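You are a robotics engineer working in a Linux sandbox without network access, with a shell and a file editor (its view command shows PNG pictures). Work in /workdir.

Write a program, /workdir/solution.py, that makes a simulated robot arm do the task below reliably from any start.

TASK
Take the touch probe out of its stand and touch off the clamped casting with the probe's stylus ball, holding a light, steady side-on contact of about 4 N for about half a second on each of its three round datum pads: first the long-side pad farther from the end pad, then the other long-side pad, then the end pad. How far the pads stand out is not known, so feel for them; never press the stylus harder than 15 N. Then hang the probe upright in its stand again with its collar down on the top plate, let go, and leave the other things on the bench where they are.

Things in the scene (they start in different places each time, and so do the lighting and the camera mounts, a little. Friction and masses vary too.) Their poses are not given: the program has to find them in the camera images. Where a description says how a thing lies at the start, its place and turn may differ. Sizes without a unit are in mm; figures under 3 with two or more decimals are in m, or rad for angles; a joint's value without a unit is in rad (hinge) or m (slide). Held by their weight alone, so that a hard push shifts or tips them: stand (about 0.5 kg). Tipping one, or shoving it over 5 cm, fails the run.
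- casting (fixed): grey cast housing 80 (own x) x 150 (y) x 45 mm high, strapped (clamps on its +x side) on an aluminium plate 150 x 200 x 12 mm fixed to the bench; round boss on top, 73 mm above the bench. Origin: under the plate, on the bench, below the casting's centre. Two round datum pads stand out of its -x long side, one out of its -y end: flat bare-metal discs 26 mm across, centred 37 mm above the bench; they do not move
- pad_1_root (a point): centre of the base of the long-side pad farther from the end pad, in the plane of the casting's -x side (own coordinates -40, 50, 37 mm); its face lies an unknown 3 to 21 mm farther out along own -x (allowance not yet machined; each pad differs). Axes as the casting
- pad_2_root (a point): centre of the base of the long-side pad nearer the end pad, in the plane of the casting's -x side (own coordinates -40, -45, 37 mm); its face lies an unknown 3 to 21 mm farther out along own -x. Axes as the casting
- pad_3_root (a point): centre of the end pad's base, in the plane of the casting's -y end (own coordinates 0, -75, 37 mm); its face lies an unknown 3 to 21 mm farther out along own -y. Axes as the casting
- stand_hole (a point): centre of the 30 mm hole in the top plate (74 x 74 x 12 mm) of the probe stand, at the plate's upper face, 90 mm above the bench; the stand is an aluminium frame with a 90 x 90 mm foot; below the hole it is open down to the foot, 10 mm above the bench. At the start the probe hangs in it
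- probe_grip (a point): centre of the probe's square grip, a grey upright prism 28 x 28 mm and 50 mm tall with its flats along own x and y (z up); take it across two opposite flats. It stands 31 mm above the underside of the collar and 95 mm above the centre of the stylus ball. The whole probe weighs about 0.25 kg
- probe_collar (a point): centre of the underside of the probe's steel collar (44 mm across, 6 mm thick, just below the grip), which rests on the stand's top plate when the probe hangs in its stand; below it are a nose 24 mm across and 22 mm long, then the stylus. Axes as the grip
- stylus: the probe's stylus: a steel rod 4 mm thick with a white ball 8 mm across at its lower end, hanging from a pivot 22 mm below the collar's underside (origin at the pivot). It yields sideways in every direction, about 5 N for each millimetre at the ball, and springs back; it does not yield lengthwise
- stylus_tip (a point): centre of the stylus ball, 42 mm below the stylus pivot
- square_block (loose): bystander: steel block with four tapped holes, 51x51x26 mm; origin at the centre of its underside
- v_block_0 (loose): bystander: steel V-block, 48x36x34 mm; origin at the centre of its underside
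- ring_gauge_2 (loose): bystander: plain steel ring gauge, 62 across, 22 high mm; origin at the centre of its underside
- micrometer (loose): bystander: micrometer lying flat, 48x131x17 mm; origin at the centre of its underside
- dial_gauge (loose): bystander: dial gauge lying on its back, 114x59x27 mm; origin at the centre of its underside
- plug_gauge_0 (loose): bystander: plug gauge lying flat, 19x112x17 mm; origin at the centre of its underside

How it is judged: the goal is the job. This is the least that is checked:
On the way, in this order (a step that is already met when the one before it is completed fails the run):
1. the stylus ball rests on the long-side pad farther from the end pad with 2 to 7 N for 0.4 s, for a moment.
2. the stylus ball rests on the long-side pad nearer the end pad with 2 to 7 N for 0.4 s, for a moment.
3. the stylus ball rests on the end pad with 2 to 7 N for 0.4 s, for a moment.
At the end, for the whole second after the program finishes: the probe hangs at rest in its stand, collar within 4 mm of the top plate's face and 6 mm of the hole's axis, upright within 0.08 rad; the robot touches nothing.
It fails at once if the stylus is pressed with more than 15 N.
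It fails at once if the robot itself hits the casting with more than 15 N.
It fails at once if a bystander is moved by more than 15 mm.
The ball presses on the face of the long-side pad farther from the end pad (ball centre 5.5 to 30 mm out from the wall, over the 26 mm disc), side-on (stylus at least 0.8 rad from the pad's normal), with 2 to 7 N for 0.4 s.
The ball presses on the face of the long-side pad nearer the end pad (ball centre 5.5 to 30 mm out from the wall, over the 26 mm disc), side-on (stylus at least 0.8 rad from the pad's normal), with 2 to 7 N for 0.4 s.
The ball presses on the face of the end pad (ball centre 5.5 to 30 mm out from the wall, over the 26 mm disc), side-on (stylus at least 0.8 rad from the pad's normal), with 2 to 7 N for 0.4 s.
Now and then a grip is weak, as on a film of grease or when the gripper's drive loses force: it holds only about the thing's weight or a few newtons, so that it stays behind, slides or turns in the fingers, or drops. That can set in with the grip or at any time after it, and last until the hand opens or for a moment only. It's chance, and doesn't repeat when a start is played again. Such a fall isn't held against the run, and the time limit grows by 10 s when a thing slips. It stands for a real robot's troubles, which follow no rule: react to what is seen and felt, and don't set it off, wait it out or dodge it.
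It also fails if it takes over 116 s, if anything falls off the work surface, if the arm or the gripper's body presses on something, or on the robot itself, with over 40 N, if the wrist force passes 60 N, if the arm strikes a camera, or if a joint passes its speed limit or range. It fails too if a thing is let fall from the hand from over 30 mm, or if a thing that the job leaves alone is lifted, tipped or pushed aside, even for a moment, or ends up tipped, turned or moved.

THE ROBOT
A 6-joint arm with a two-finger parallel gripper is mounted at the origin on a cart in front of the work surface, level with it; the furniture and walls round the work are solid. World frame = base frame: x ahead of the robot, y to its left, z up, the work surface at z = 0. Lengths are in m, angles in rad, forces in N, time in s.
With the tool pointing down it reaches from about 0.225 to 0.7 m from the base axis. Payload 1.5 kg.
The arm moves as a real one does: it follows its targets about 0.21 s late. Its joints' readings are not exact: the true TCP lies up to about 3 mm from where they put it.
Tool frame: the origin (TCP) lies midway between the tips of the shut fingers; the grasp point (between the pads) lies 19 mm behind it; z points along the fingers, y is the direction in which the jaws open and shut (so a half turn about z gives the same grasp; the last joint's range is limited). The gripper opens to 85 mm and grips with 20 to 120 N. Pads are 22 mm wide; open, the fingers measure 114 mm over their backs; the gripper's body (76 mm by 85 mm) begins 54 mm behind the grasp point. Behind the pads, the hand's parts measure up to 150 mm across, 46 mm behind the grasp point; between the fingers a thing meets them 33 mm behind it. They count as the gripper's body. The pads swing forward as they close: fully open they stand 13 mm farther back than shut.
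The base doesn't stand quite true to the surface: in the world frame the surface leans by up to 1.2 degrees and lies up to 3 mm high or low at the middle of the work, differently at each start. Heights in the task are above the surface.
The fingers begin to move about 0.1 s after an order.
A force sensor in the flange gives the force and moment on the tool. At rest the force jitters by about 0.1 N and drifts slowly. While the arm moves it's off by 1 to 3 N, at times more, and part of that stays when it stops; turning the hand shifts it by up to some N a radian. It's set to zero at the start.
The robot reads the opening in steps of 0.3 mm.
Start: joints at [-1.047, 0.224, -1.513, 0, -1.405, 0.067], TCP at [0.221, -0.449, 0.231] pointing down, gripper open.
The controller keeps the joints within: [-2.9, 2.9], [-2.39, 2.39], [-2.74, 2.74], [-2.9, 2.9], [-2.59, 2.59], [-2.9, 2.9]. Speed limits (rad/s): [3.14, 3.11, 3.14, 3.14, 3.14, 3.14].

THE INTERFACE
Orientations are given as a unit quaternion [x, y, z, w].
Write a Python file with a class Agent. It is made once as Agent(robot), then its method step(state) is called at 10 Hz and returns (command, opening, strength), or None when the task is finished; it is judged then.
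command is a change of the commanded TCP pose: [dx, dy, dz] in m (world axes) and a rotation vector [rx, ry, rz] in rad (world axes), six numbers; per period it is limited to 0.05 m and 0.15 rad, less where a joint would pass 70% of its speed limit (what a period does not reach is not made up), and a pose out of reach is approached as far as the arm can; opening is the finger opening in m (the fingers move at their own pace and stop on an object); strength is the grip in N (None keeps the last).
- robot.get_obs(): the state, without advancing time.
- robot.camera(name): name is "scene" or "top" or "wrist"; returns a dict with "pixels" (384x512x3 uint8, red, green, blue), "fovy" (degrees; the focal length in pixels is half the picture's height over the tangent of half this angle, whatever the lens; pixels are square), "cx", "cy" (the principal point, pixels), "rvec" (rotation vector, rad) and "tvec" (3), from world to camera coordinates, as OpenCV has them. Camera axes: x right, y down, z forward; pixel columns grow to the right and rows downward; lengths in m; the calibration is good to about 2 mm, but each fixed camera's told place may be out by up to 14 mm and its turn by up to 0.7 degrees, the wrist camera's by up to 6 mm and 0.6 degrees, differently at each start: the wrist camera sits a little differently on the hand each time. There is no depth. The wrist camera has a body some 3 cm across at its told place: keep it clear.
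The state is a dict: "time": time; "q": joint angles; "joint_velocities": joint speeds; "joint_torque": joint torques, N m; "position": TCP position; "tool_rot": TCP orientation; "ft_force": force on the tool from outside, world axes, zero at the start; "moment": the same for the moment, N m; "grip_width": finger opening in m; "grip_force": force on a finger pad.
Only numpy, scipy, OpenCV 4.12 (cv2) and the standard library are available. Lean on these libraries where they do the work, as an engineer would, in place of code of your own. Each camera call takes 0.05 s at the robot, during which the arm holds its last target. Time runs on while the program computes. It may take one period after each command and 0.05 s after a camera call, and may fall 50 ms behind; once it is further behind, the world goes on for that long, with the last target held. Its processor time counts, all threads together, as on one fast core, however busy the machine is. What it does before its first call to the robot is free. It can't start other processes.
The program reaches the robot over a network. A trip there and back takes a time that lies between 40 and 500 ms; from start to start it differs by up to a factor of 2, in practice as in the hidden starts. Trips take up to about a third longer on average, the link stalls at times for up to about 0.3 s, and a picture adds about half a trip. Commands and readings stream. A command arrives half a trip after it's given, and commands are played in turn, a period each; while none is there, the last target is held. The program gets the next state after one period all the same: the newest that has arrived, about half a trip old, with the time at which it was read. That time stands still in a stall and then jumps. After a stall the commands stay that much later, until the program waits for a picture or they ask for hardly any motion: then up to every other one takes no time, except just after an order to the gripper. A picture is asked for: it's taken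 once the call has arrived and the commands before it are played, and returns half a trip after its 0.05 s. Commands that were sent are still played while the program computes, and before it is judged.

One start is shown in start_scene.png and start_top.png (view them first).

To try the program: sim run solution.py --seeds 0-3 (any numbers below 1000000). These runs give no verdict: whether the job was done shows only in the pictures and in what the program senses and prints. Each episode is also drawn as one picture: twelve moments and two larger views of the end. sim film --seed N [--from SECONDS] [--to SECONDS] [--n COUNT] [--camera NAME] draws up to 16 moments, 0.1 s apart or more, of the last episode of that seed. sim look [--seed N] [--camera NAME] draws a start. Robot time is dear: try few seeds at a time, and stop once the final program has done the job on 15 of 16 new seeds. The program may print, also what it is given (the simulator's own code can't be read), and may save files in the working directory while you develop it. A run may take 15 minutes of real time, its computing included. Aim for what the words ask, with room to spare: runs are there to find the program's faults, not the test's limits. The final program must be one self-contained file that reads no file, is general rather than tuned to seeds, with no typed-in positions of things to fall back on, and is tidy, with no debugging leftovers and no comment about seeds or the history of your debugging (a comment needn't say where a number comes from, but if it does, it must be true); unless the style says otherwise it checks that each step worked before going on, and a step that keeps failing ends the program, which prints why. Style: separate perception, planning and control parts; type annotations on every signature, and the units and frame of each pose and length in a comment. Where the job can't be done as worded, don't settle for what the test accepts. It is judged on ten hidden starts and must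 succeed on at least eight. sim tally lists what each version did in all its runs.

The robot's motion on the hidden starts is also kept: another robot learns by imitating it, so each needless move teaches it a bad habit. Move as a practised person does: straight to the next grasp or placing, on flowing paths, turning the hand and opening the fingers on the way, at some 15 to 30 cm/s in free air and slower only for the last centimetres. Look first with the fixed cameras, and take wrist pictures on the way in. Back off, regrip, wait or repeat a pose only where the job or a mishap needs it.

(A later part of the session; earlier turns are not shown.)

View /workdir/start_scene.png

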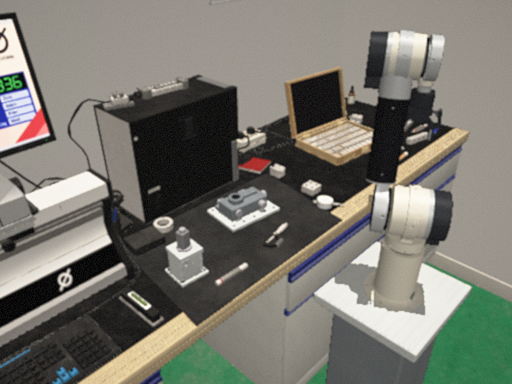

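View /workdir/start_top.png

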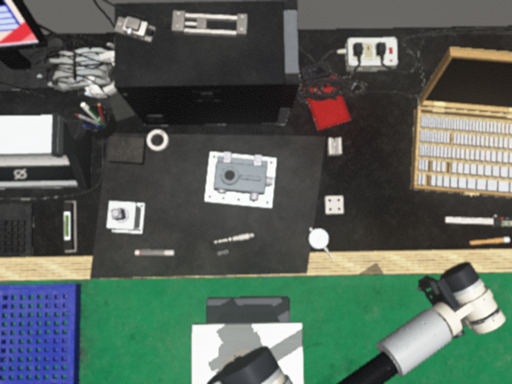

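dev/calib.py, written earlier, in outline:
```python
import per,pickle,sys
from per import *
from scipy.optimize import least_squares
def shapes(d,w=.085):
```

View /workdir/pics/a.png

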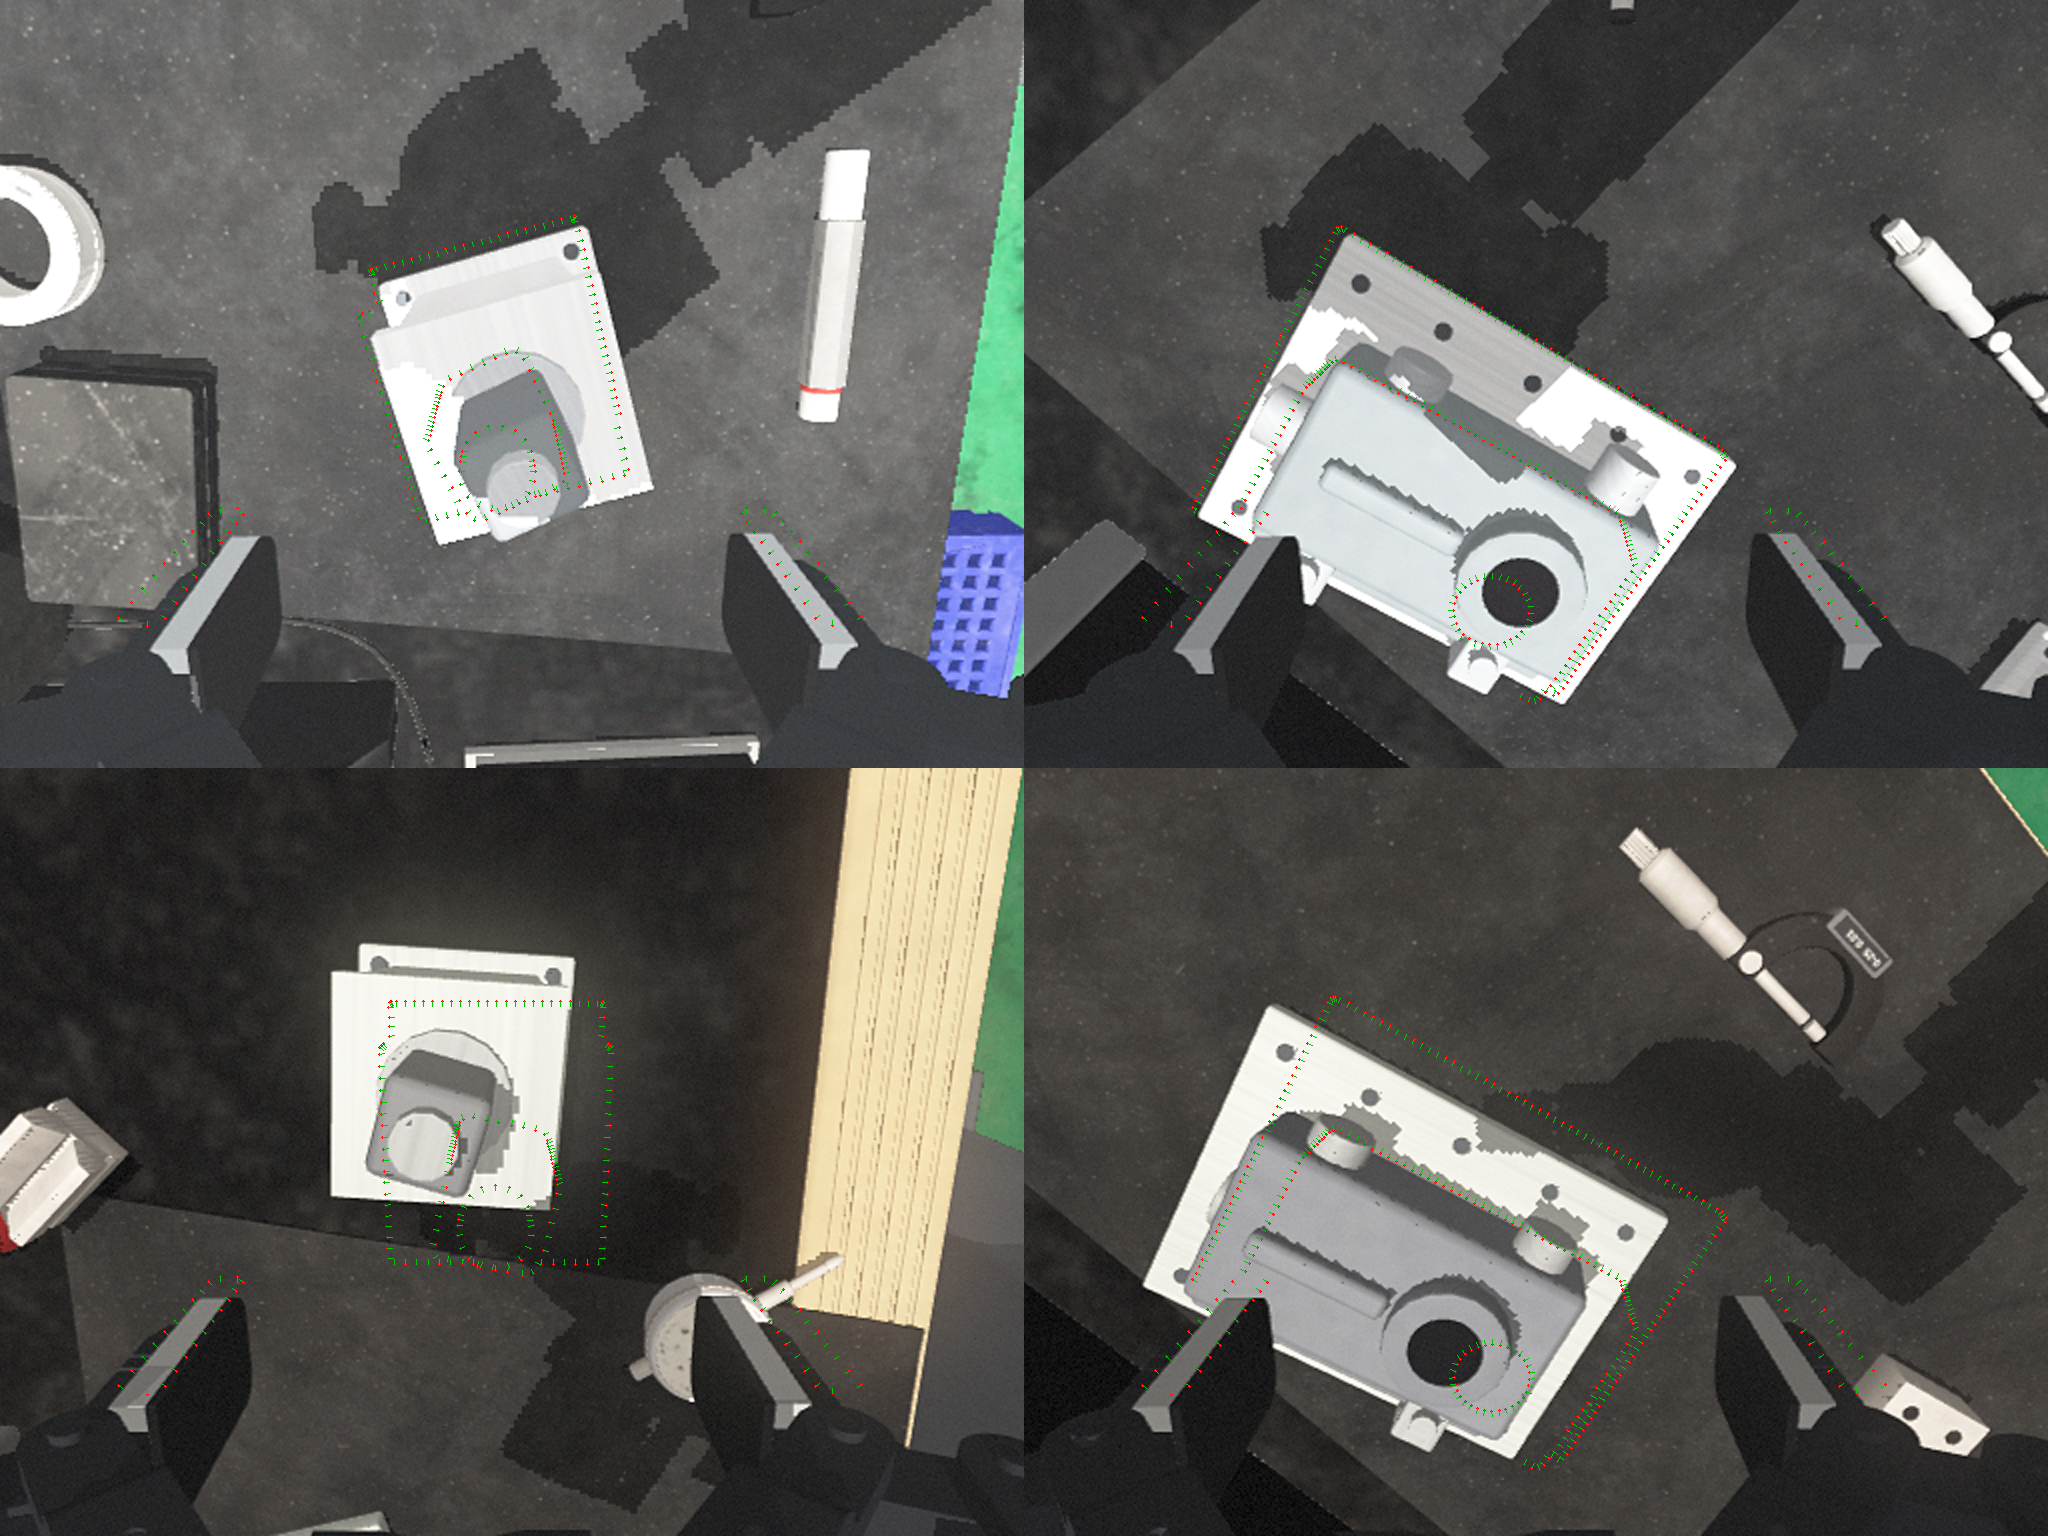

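```bash
cd /workdir; cat > dev/ba.py <<'E'
from calib import *
import calib
D.update(px=-.012,by=.035,bd=.028,bx=0.,fx=.0105,bz=.073)
_s=shapes
def shapes(d,w):
    S=_s(d,w);S['casting'][3]=Solid(circle(d['bd'],d['bx'],d['by']),d['bz']-.0001,d['bz'],BLACK,name='bore')
    S['casting'][2]=Solid(circle(.05,0,d['by']),.056,d['bz']-.0002,GREY,False)
    S['casting'][1]=Solid(rectangle(.08,.15,chamfer=.002),.012,.056,GREY,False)
    S['casting'].append(Solid(rectangle(.0801,.1501,chamfer=.002),.012,.014,GREY,name='body'))
    return S
G={0:dict(stand=pose((.497,.289,.09),(0,0,.25)),probe=pose((.497,.289,.09),(0,0,.45)),casting=pose((.622,-.017,0),(0,0,.25)),mount=np.eye(4)),
   1:dict(stand=pose((.495,-.287,.09),(0,0,-.05)),probe=pose((.495,-.287,.09),(0,0,-.25)),casting=pose((.6,.062,0),(0,0,.27)),mount=np.eye(4))}
V={}
for s in G:
    P=[p for p in pickle.load(open(f'data/e{s}.pkl','rb'))[1] if p['name']=='wrist']
    V[s]=[(View(p),p['tag'],p['st']['grip_width']) for p in P[1:]]
def frames(g,v,tag):
    ci=np.linalg.inv(v.camera@g['mount'])
    F={n:ci@g[n] for n in (('stand','probe') if tag in('stand','moving') else ('casting',))};F['hand']=ci@v.tool;return F
keys=['px','py','bx','by','bd','bz','fx','fy','fw','fz0','fz1','ch','capd','capz','off']
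sig=dict.fromkeys(keys,.01);sig.update(fx=.001,fz1=.001,off=1,bz=.001)
D0=dict(D);names=['stand','probe','casting','mount']
for it,reach in enumerate((0,0,6,4,3,2,2,2)):
    M=[]
    for s in G:
        for v,tag,w in V[s]:
            if tag in('moving','closed'):continue
            S=shapes(D,w);F=frames(G[s],v,tag);t=trace(v,{n:(F[n],S[n]) for n in F},.004)
            for n in F:
                k=np.where(t.body==n)[0]
                if not len(k):continue
                px=t.pixels[k]+D['off'];sh=0
                if reach==0: sh,sc=best_shift(v,px,t.normals[k],40 if n!='hand' else 25,1)
                o,ok=find_edges(v,px+sh,t.normals[k],reach or 3);tg=px+sh+o[:,None]*t.normals[k]
                for j,so in enumerate(S[n]):
                    m=ok&(t.part[k]==so)
                    if not m.any():continue
                    P=t.points[k][m];sp=so.ends-so.starts;a=((P[:,None]-so.starts)*sp).sum(2)/(sp**2).sum(1)
                    e=np.linalg.norm(so.starts+a[...,None]*sp-P[:,None],axis=2).argmin(1)
                    M.append((s,v,tag,w,n,j,e,a[np.arange(len(e)),e],tg[m],t.normals[k][m],so.name))
    def un(x):
        d=dict(D);d.update({k:D[k]+x[i]*(1e-3 if k!='off' else 1) for i,k in enumerate(keys)});y=x[len(keys):].reshape(len(G),4,6)*1e-3
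        return d,{s:{n:G[s][n]@pose(y[s,i,:3],y[s,i,3:]*5) for i,n in enumerate(names)} for s in G}
    def res(x,split=False):
        d,g=un(x);SS={w:shapes(d,w) for w in {m[3] for m in M}};r=[]
        for s,v,tag,w,n,j,e,a,tg,nr,_ in M:
            so=SS[w][n][j];P=so.starts[e]+a[:,None]*(so.ends[e]-so.starts[e])
            r.append(((v.project(apply(frames(g[s],v,tag)[n],P))+d['off']-tg)*nr).sum(1))
        if split:return r
        r=np.concatenate(r);sc=max(.5,3-it*.5);r=np.sign(r)*sc*np.sqrt(np.log1p((r/sc)**2))
        pr=[[(d[k]-D0[k])/sig[k] for k in keys]]
        for s in g:
            pr+=[twist_between(np.eye(4),g[s]['mount'])/[.004,.004,.004,.006,.006,.006],twist_between(g[s]['stand'],g[s]['probe'])[:3]/[.002,.002,.0002],(g[s]['stand'][:2,2]-g[s]['probe'][:2,2])/.001,g[s]['stand'][:2,2]/.015,g[s]['casting'][:2,2]/.015,[(g[s]['stand'][2,3]-.09)/.004,g[s]['casting'][2,3]/.004]]
        return np.r_[r,np.concatenate(pr)]
    o=least_squares(res,np.zeros(len(keys)+24*len(G)),max_nfev=5,diff_step=None);rr=res(o.x,True);d,G=un(o.x);D.update(d)
    print(it,np.median(abs(np.concatenate(rr))).round(3),{k:round(float(D[k])*1e3,2) for k in keys})
for nm in sorted({m[-1] for m in M}):
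    r=np.concatenate([x for x,m in zip(rr,M) if m[-1]==nm]);print(nm,len(r),np.median(r).round(2),np.median(abs(r)).round(2))
for s in G:
    for n in names:print(s,n,(twist_between(np.eye(4),G[s][n])*1e3).round(1))
ims=[]
for s in G:
    row=[]
    for i in(2,10):
        v,tag,w=V[s][i];S=shapes(D,w);F=frames(G[s],v,tag);t=trace(v,{n:(F[n],S[n]) for n in F},.004);t.pixels+=D['off'];row.append(draw(v,t,2))
    ims.append(np.hstack(row))
    for v,tag,w in V[s]:
        S=shapes(D,w);F=frames(G[s],v,tag);t=trace(v,{n:(F[n],S[n]) for n in F},.004);k=t.body!='hand';print(tag,best_shift(v,t.pixels[k]+D['off'],t.normals[k],12,.25))
cv2.imwrite('pics/a.png',np.vstack(ims))
E
time python3 dev/ba.py
```

View /workdir/pics/a.png

```text
0 1.453 {'px': -12.32, 'py': -2.18, 'bx': 0.43, 'by': 34.41, 'bd': 28.01, 'bz': 72.99, 'fx': 8.71, 'fy': 5.14, 'fw': 5.07, 'fz0': -51.15, 'fz1': -13.52, 'ch': 2.55, 'capd': 18.74, 'capz': 66.02, 'off': -554.82}
1 0.698 {'px': -12.17, 'py': -2.7, 'bx': 1.1, 'by': 34.64, 'bd': 28.67, 'bz': 73.33, 'fx': 9.21, 'fy': 5.18, 'fw': 5.07, 'fz0': -50.92, 'fz1': -13.51, 'ch': 2.49, 'capd': 17.85, 'capz': 66.15, 'off': -1356.09}
2 0.428 {'px': -11.95, 'py': -1.94, 'bx': 1.91, 'by': 37.23, 'bd': 29.1, 'bz': 75.11, 'fx': 10.25, 'fy': 6.03, 'fw': 5.15, 'fz0': -51.63, 'fz1': -13.5, 'ch': 2.56, 'capd': 17.23, 'capz': 66.53, 'off': -304.72}
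3 0.346 {'px': -11.75, 'py': -1.51, 'bx': 3.42, 'by': 37.77, 'bd': 28.27, 'bz': 73.95, 'fx': 10.95, 'fy': 4.82, 'fw': 5.39, 'fz0': -50.6, 'fz1': -14.45, 'ch': 2.54, 'capd': 17.36, 'capz': 65.81, 'off': -168.5}
4 0.305 {'px': -11.86, 'py': -1.49, 'bx': 3.72, 'by': 37.96, 'bd': 28.06, 'bz': 73.5, 'fx': 10.78, 'fy': 4.95, 'fw': 5.02, 'fz0': -50.38, 'fz1': -14.44, 'ch': 2.43, 'capd': 17.52, 'capz': 64.13, 'off': 28.01}
5 0.243 {'px': -12.09, 'py': -1.62, 'bx': 4.01, 'by': 38.01, 'bd': 28.05, 'bz': 72.99, 'fx': 10.34, 'fy': 5.35, 'fw': 5.05, 'fz0': -50.07, 'fz1': -14.2, 'ch': 2.36, 'capd': 17.78, 'capz': 62.77, 'off': -137.33}
6 0.243 {'px': -12.17, 'py': -1.6, 'bx': 4.1, 'by': 37.88, 'bd': 27.98, 'bz': 72.86, 'fx': 10.28, 'fy': 5.45, 'fw': 5.05, 'fz0': -50.65, 'fz1': -14.23, 'ch': 2.3, 'capd': 17.91, 'capz': 62.28, 'off': -118.8}
7 0.239 {'px': -12.15, 'py': -1.6, 'bx': 4.24, 'by': 37.86, 'bd': 28.04, 'bz': 72.63, 'fx': 10.33, 'fy': 5.49, 'fw': 5.07, 'fz0': -50.23, 'fz1': -14.24, 'ch': 2.31, 'capd': 17.96, 'capz': 62.19, 'off': -271.14}
body 84 -0.22 0.57
bore 37 0.07 0.47
cap 66 0.0 0.32
foot 340 -0.12 0.24
grip 213 0.07 0.25
plate 1193 -0.05 0.26
strip 357 -0.01 0.13
top 265 0.16 0.28
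0 stand [492.2 288.9  96.6  10.6   1.6 265.8]
0 probe [491.8 289.2  96.5  10.7   0.6 434.7]
0 casting [616.4 -14.9   1.3   9.3   1.5 232.4]
0 mount [-1.8 -4.8 -0.3 -2.8  3.7 12.3]
1 stand [ 507.2 -287.7   83.1   25.6   13.1  -78.4]
1 probe [ 503.6 -291.7   83.    24.9   14.6 -197.7]
1 casting [611.7  47.7  -8.   -9.6  25.4 261.4]
1 mount [ 7.2 -2.3  3.9  2.6 -5.5 15.8]
moving (array([ 0. , -0.5]), 0.9217876351249916)
stand (array([-0.25, -0.25]), 0.9243335363450175)
moving (array([ 0.25, -0.75]), 0.8974783856953334)
stand (array([ 0.  , -0.75]), 0.9140655680316413)
moving (array([ 0., -1.]), 0.9318229485721519)
stand (array([ 0.5, -0.5]), 0.9254783688920397)
moving (array([ 0.25, -0.75]), 0.9447147780392)
stand (array([ 0.25, -0.75]), 0.9449757809180879)
cast (array([ 1.25, -0.25]), 0.6260091923805252)
cast (array([0.25, 0.5 ]), 0.6517995251079057)
cast (array([-0.5 , -0.75]), 0.7058143309618967)
cast (array([-1.  , -0.75]), 0.7116050201818773)
cast (array([ 1.25, -1.5 ]), 0.8291055583637104)
closed (array([-1.5,  1. ]), 0.7286663352552263)
moving (array([-4.75,  1.  ]), 0.3674554822235348)
stand (array([-2.  , -0.75]), 0.4130315992636235)
moving (array([ 0.25, -8.75]), 0.4183070819411377)
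stand (array([  1.75, -12.  ]), 0.3022283527916468)
moving (array([  0.5, -12. ]), 0.2837546173005591)
stand (array([-0.25,  0.25]), 0.28881330943716166)
moving (array([-9.5,  2.5]), 0.2727593412751562)
stand (array([-9.5,  2. ]), 0.2654976924626629)
cast (array([-0.75, -1.  ]), 0.6808253945045615)
cast (array([ 0.5, -1. ]), 0.7254705774474438)
cast (array([0.  , 1.25]), 0.7354293044249325)
cast (array([-1.5,  1.5]), 0.7390808385508189)
cast (array([-0.25,  1.  ]), 0.7825122556992627)
closed (array([-0.5 , -0.75]), 0.7450280197835941)

real	0m21.932s
user	0m35.290s
sys	0m0.952s
```

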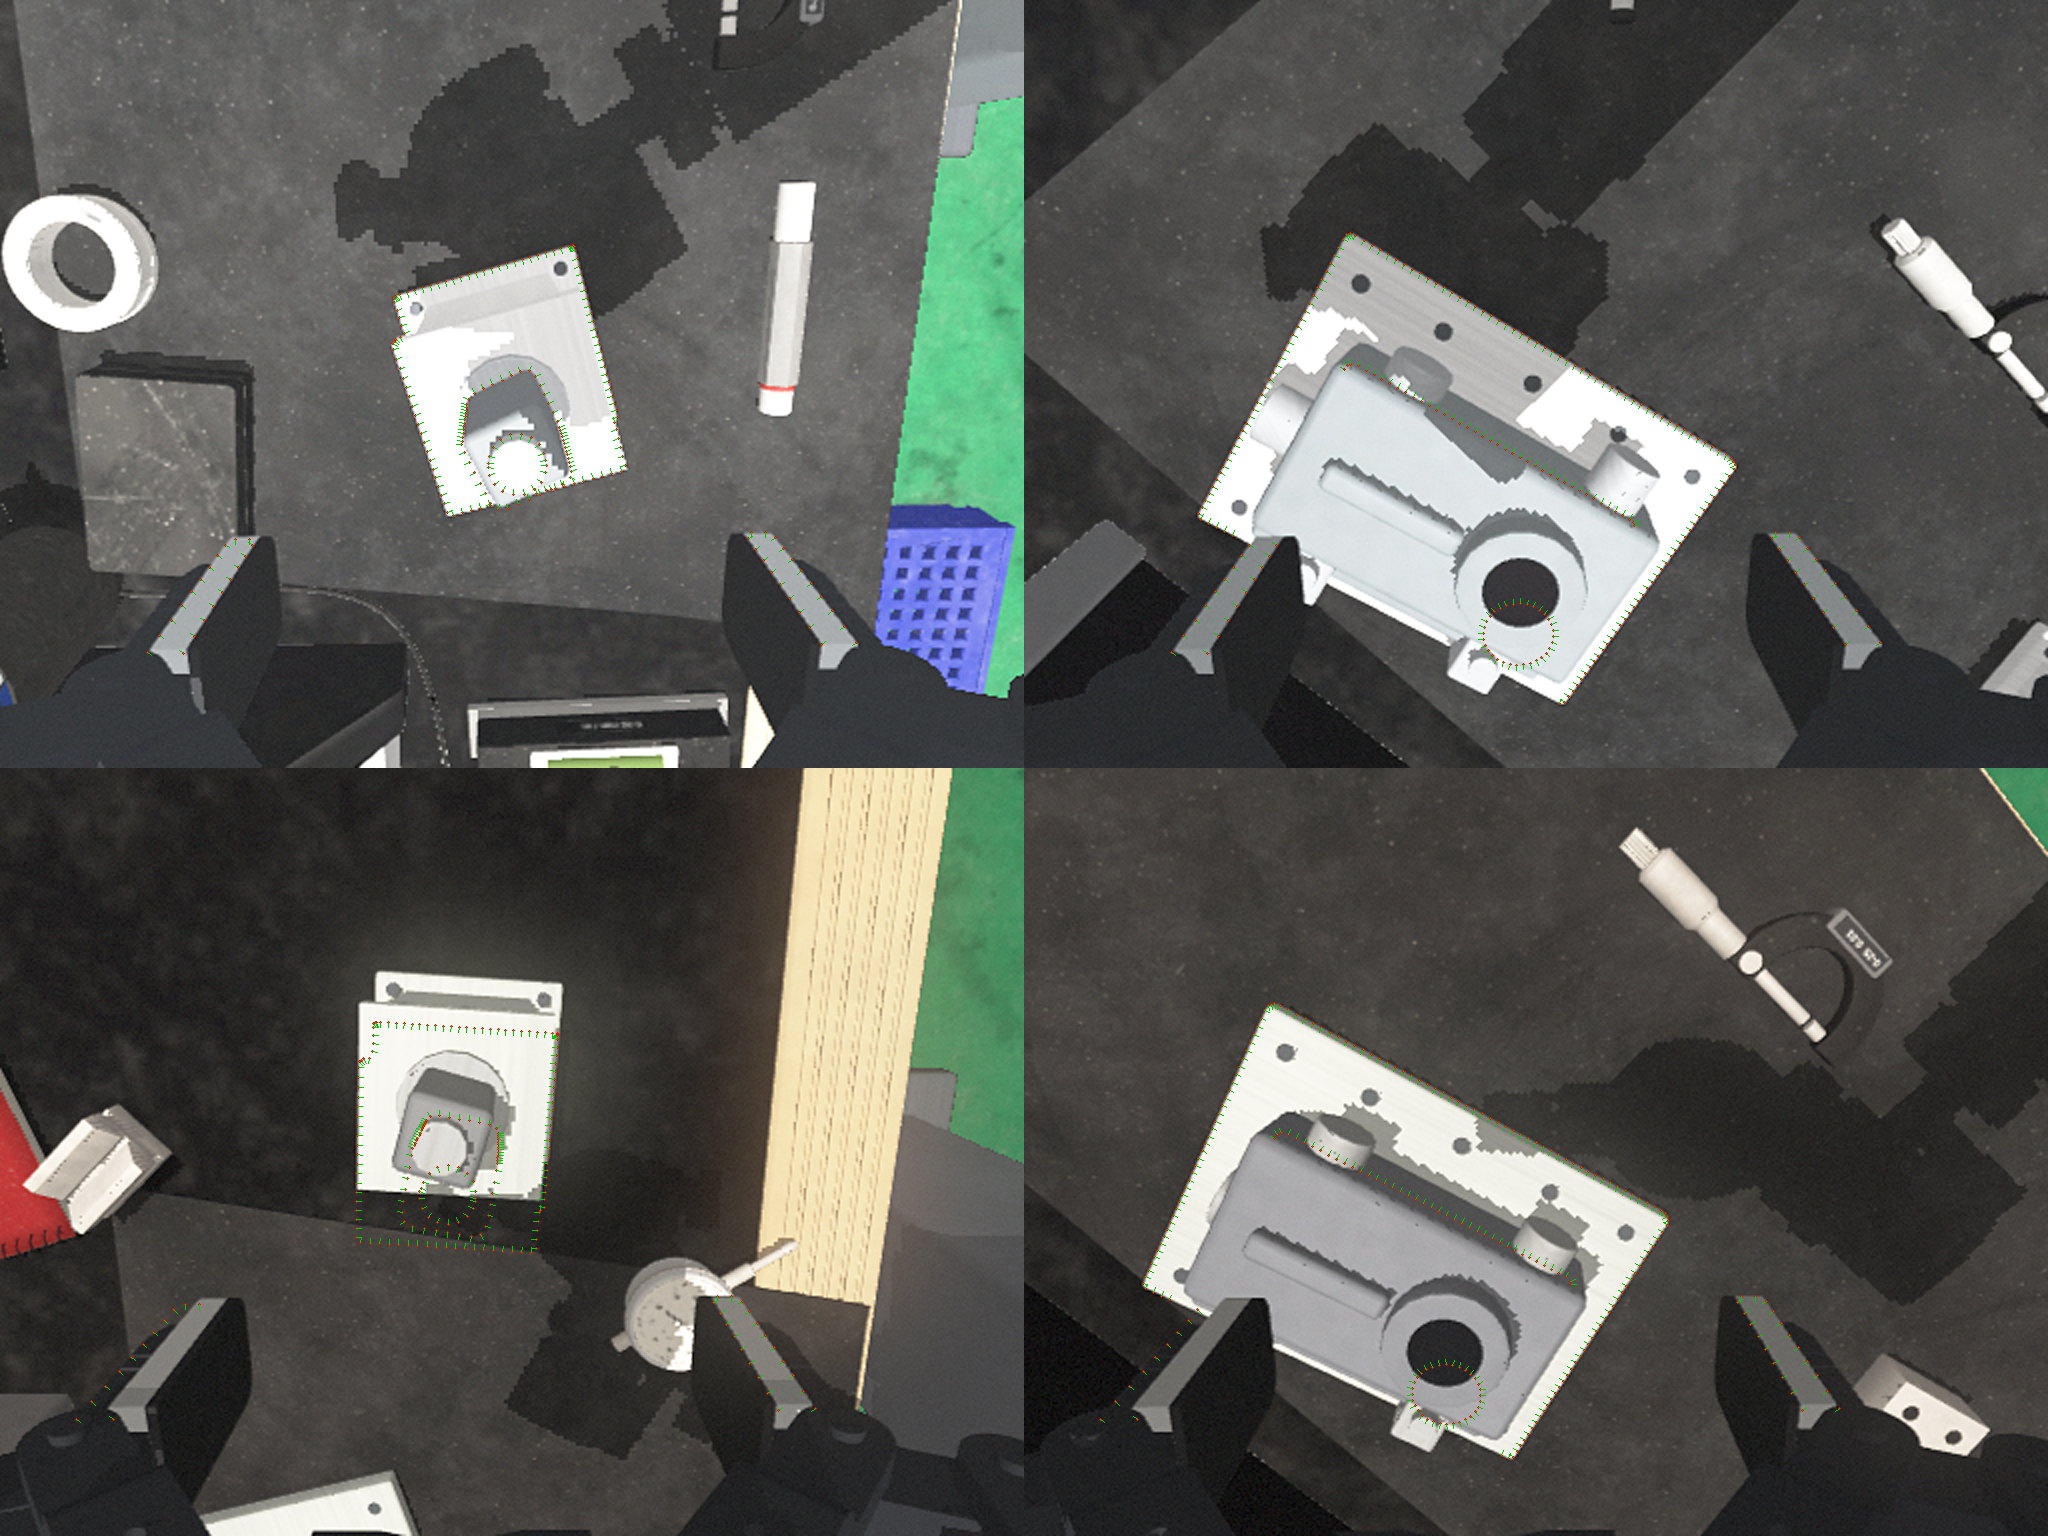

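```bash
cd /workdir; sed -i 's/D.update(px=-.012,by=.035,bd=.028,bx=0.,fx=.0105,bz=.073)/D.update(px=0.,by=.035,bd=.028,bx=0.,fx=.0105,bz=.073,fy=.0054,fw=.005,capz=.062,capd=.018)/; s/(.495,-.287,.09)/(.507,-.305,.087)/g; s/(.622,-.017,0)/(.605,-.017,0)/; s/(.6,.062,0)/(.6,.045,0)/; s/ch=.002/ch=.0023/' dev/ba.py; sed -i 's/(0,0,6,4,3,2,2,2)/(0,0,0,6,4,3,2,2,2)/' dev/ba.py; python3 dev/ba.py
```

View /workdir/pics/a.png

```text
0 0.557 {'px': -0.77, 'py': -1.16, 'bx': -0.45, 'by': 33.7, 'bd': 27.7, 'bz': 72.61, 'fx': 9.48, 'fy': 4.87, 'fw': 5.07, 'fz0': -50.45, 'fz1': -14.3, 'ch': 2.33, 'capd': 17.53, 'capz': 62.38, 'off': 569.63}
1 0.346 {'px': -0.9, 'py': -0.51, 'bx': -1.62, 'by': 29.71, 'bd': 29.15, 'bz': 73.35, 'fx': 10.42, 'fy': 4.21, 'fw': 5.06, 'fz0': -50.46, 'fz1': -13.49, 'ch': 2.42, 'capd': 16.88, 'capz': 64.57, 'off': -222.42}
2 0.255 {'px': -0.96, 'py': -0.44, 'bx': -2.29, 'by': 28.98, 'bd': 30.08, 'bz': 74.47, 'fx': 12.09, 'fy': 3.74, 'fw': 4.93, 'fz0': -49.32, 'fz1': -14.48, 'ch': 2.47, 'capd': 16.79, 'capz': 65.31, 'off': -73.82}
3 0.261 {'px': -1.03, 'py': -0.41, 'bx': -2.29, 'by': 29.07, 'bd': 30.09, 'bz': 74.39, 'fx': 11.56, 'fy': 4.14, 'fw': 4.97, 'fz0': -48.69, 'fz1': -14.4, 'ch': 2.45, 'capd': 16.8, 'capz': 65.51, 'off': -326.84}
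4 0.243 {'px': -1.08, 'py': -0.41, 'bx': -2.24, 'by': 29.13, 'bd': 30.09, 'bz': 74.34, 'fx': 11.46, 'fy': 4.23, 'fw': 4.98, 'fz0': -48.59, 'fz1': -14.33, 'ch': 2.45, 'capd': 16.94, 'capz': 64.77, 'off': -353.17}
5 0.223 {'px': -1.21, 'py': -0.47, 'bx': -2.18, 'by': 29.26, 'bd': 30.1, 'bz': 74.27, 'fx': 10.99, 'fy': 4.61, 'fw': 5.01, 'fz0': -48.68, 'fz1': -14.1, 'ch': 2.48, 'capd': 17.16, 'capz': 64.13, 'off': -167.24}
6 0.217 {'px': -1.23, 'py': -0.39, 'bx': -2.21, 'by': 29.4, 'bd': 30.1, 'bz': 74.33, 'fx': 11.01, 'fy': 4.62, 'fw': 5.01, 'fz0': -48.73, 'fz1': -14.08, 'ch': 2.46, 'capd': 17.29, 'capz': 63.8, 'off': -67.58}
7 0.214 {'px': -1.23, 'py': -0.29, 'bx': -2.22, 'by': 29.53, 'bd': 30.1, 'bz': 74.33, 'fx': 11.0, 'fy': 4.62, 'fw': 5.01, 'fz0': -48.74, 'fz1': -14.07, 'ch': 2.43, 'capd': 17.38, 'capz': 63.58, 'off': -45.37}
8 0.215 {'px': -1.24, 'py': -0.21, 'bx': -2.23, 'by': 29.62, 'bd': 30.1, 'bz': 74.33, 'fx': 11.01, 'fy': 4.62, 'fw': 5.01, 'fz0': -48.74, 'fz1': -14.07, 'ch': 2.42, 'capd': 17.4, 'capz': 63.52, 'off': -38.14}
body 278 -0.02 0.33
bore 260 -0.01 0.22
cap 122 -0.03 0.38
foot 450 -0.12 0.24
grip 398 0.08 0.27
plate 1221 -0.11 0.25
strip 690 -0.01 0.12
top 394 0.12 0.2
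0 stand [492.2 288.9  94.6  11.9   0.9 265.5]
0 probe [ 4.919e+02  2.893e+02  9.460e+01  1.220e+01 -3.000e-01  4.298e+02]
0 casting [606.3 -18.6  -1.    7.4   5.7 231.9]
0 mount [-1.8 -4.8  2.  -2.2  4.  12.6]
1 stand [ 506.7 -311.1   85.9   -2.9   18.4  -80. ]
1 probe [ 506.5 -311.    85.8   -4.9   18.  -306.1]
1 casting [601.6  42.1  -4.5  -5.8  22.9 263.1]
1 mount [ 5.4 -2.8  0.1  1.2 -2.6 15.2]
moving (array([ 0. , -0.5]), 0.934724378152726)
stand (array([-0.25, -0.25]), 0.937145033008797)
moving (array([ 0.5, -0.5]), 0.912096334613328)
stand (array([ 0.25, -0.5 ]), 0.9166315927173272)
moving (array([ 0.  , -0.75]), 0.9427889446885674)
stand (array([ 0.25, -0.75]), 0.930519936745385)
moving (array([ 0.25, -0.5 ]), 0.9476466912627132)
stand (array([ 0.  , -0.75]), 0.9515888775049731)
cast (array([ 1. , -0.5]), 0.969983845357526)
cast (array([-0.25, -0.75]), 0.9066365947219135)
cast (array([0.25, 0.25]), 0.9378318287754899)
cast (array([0.25, 0.  ]), 0.9163086914589277)
cast (array([1.75, 0.5 ]), 0.8989801483361183)
closed (array([-1.25,  0.  ]), 0.8822831066401937)
moving (array([0.5 , 0.25]), 0.9188432851776841)
stand (array([ 0.5 , -0.25]), 0.9229813869210041)
moving (array([0.5, 0. ]), 0.9319910905749241)
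stand (array([0.5, 0. ]), 0.9369617504345649)
moving (array([0.5 , 0.25]), 0.9431030076301766)
stand (array([0.25, 0.  ]), 0.9454555727795223)
moving (array([ 0. , -0.5]), 0.9648383004171256)
stand (array([ 0.25, -0.5 ]), 0.9649321562378518)
cast (array([-0.25, -1.25]), 0.9289765224448573)
cast (array([0., 0.]), 0.9354911930968236)
cast (array([ 0.25, -0.25]), 0.9351851851851852)
cast (array([0.  , 0.75]), 0.9055985227757333)
cast (array([1.25, 1.  ]), 0.8957845351668237)
closed (array([-0.5 , -0.25]), 0.9009551020014153)
```

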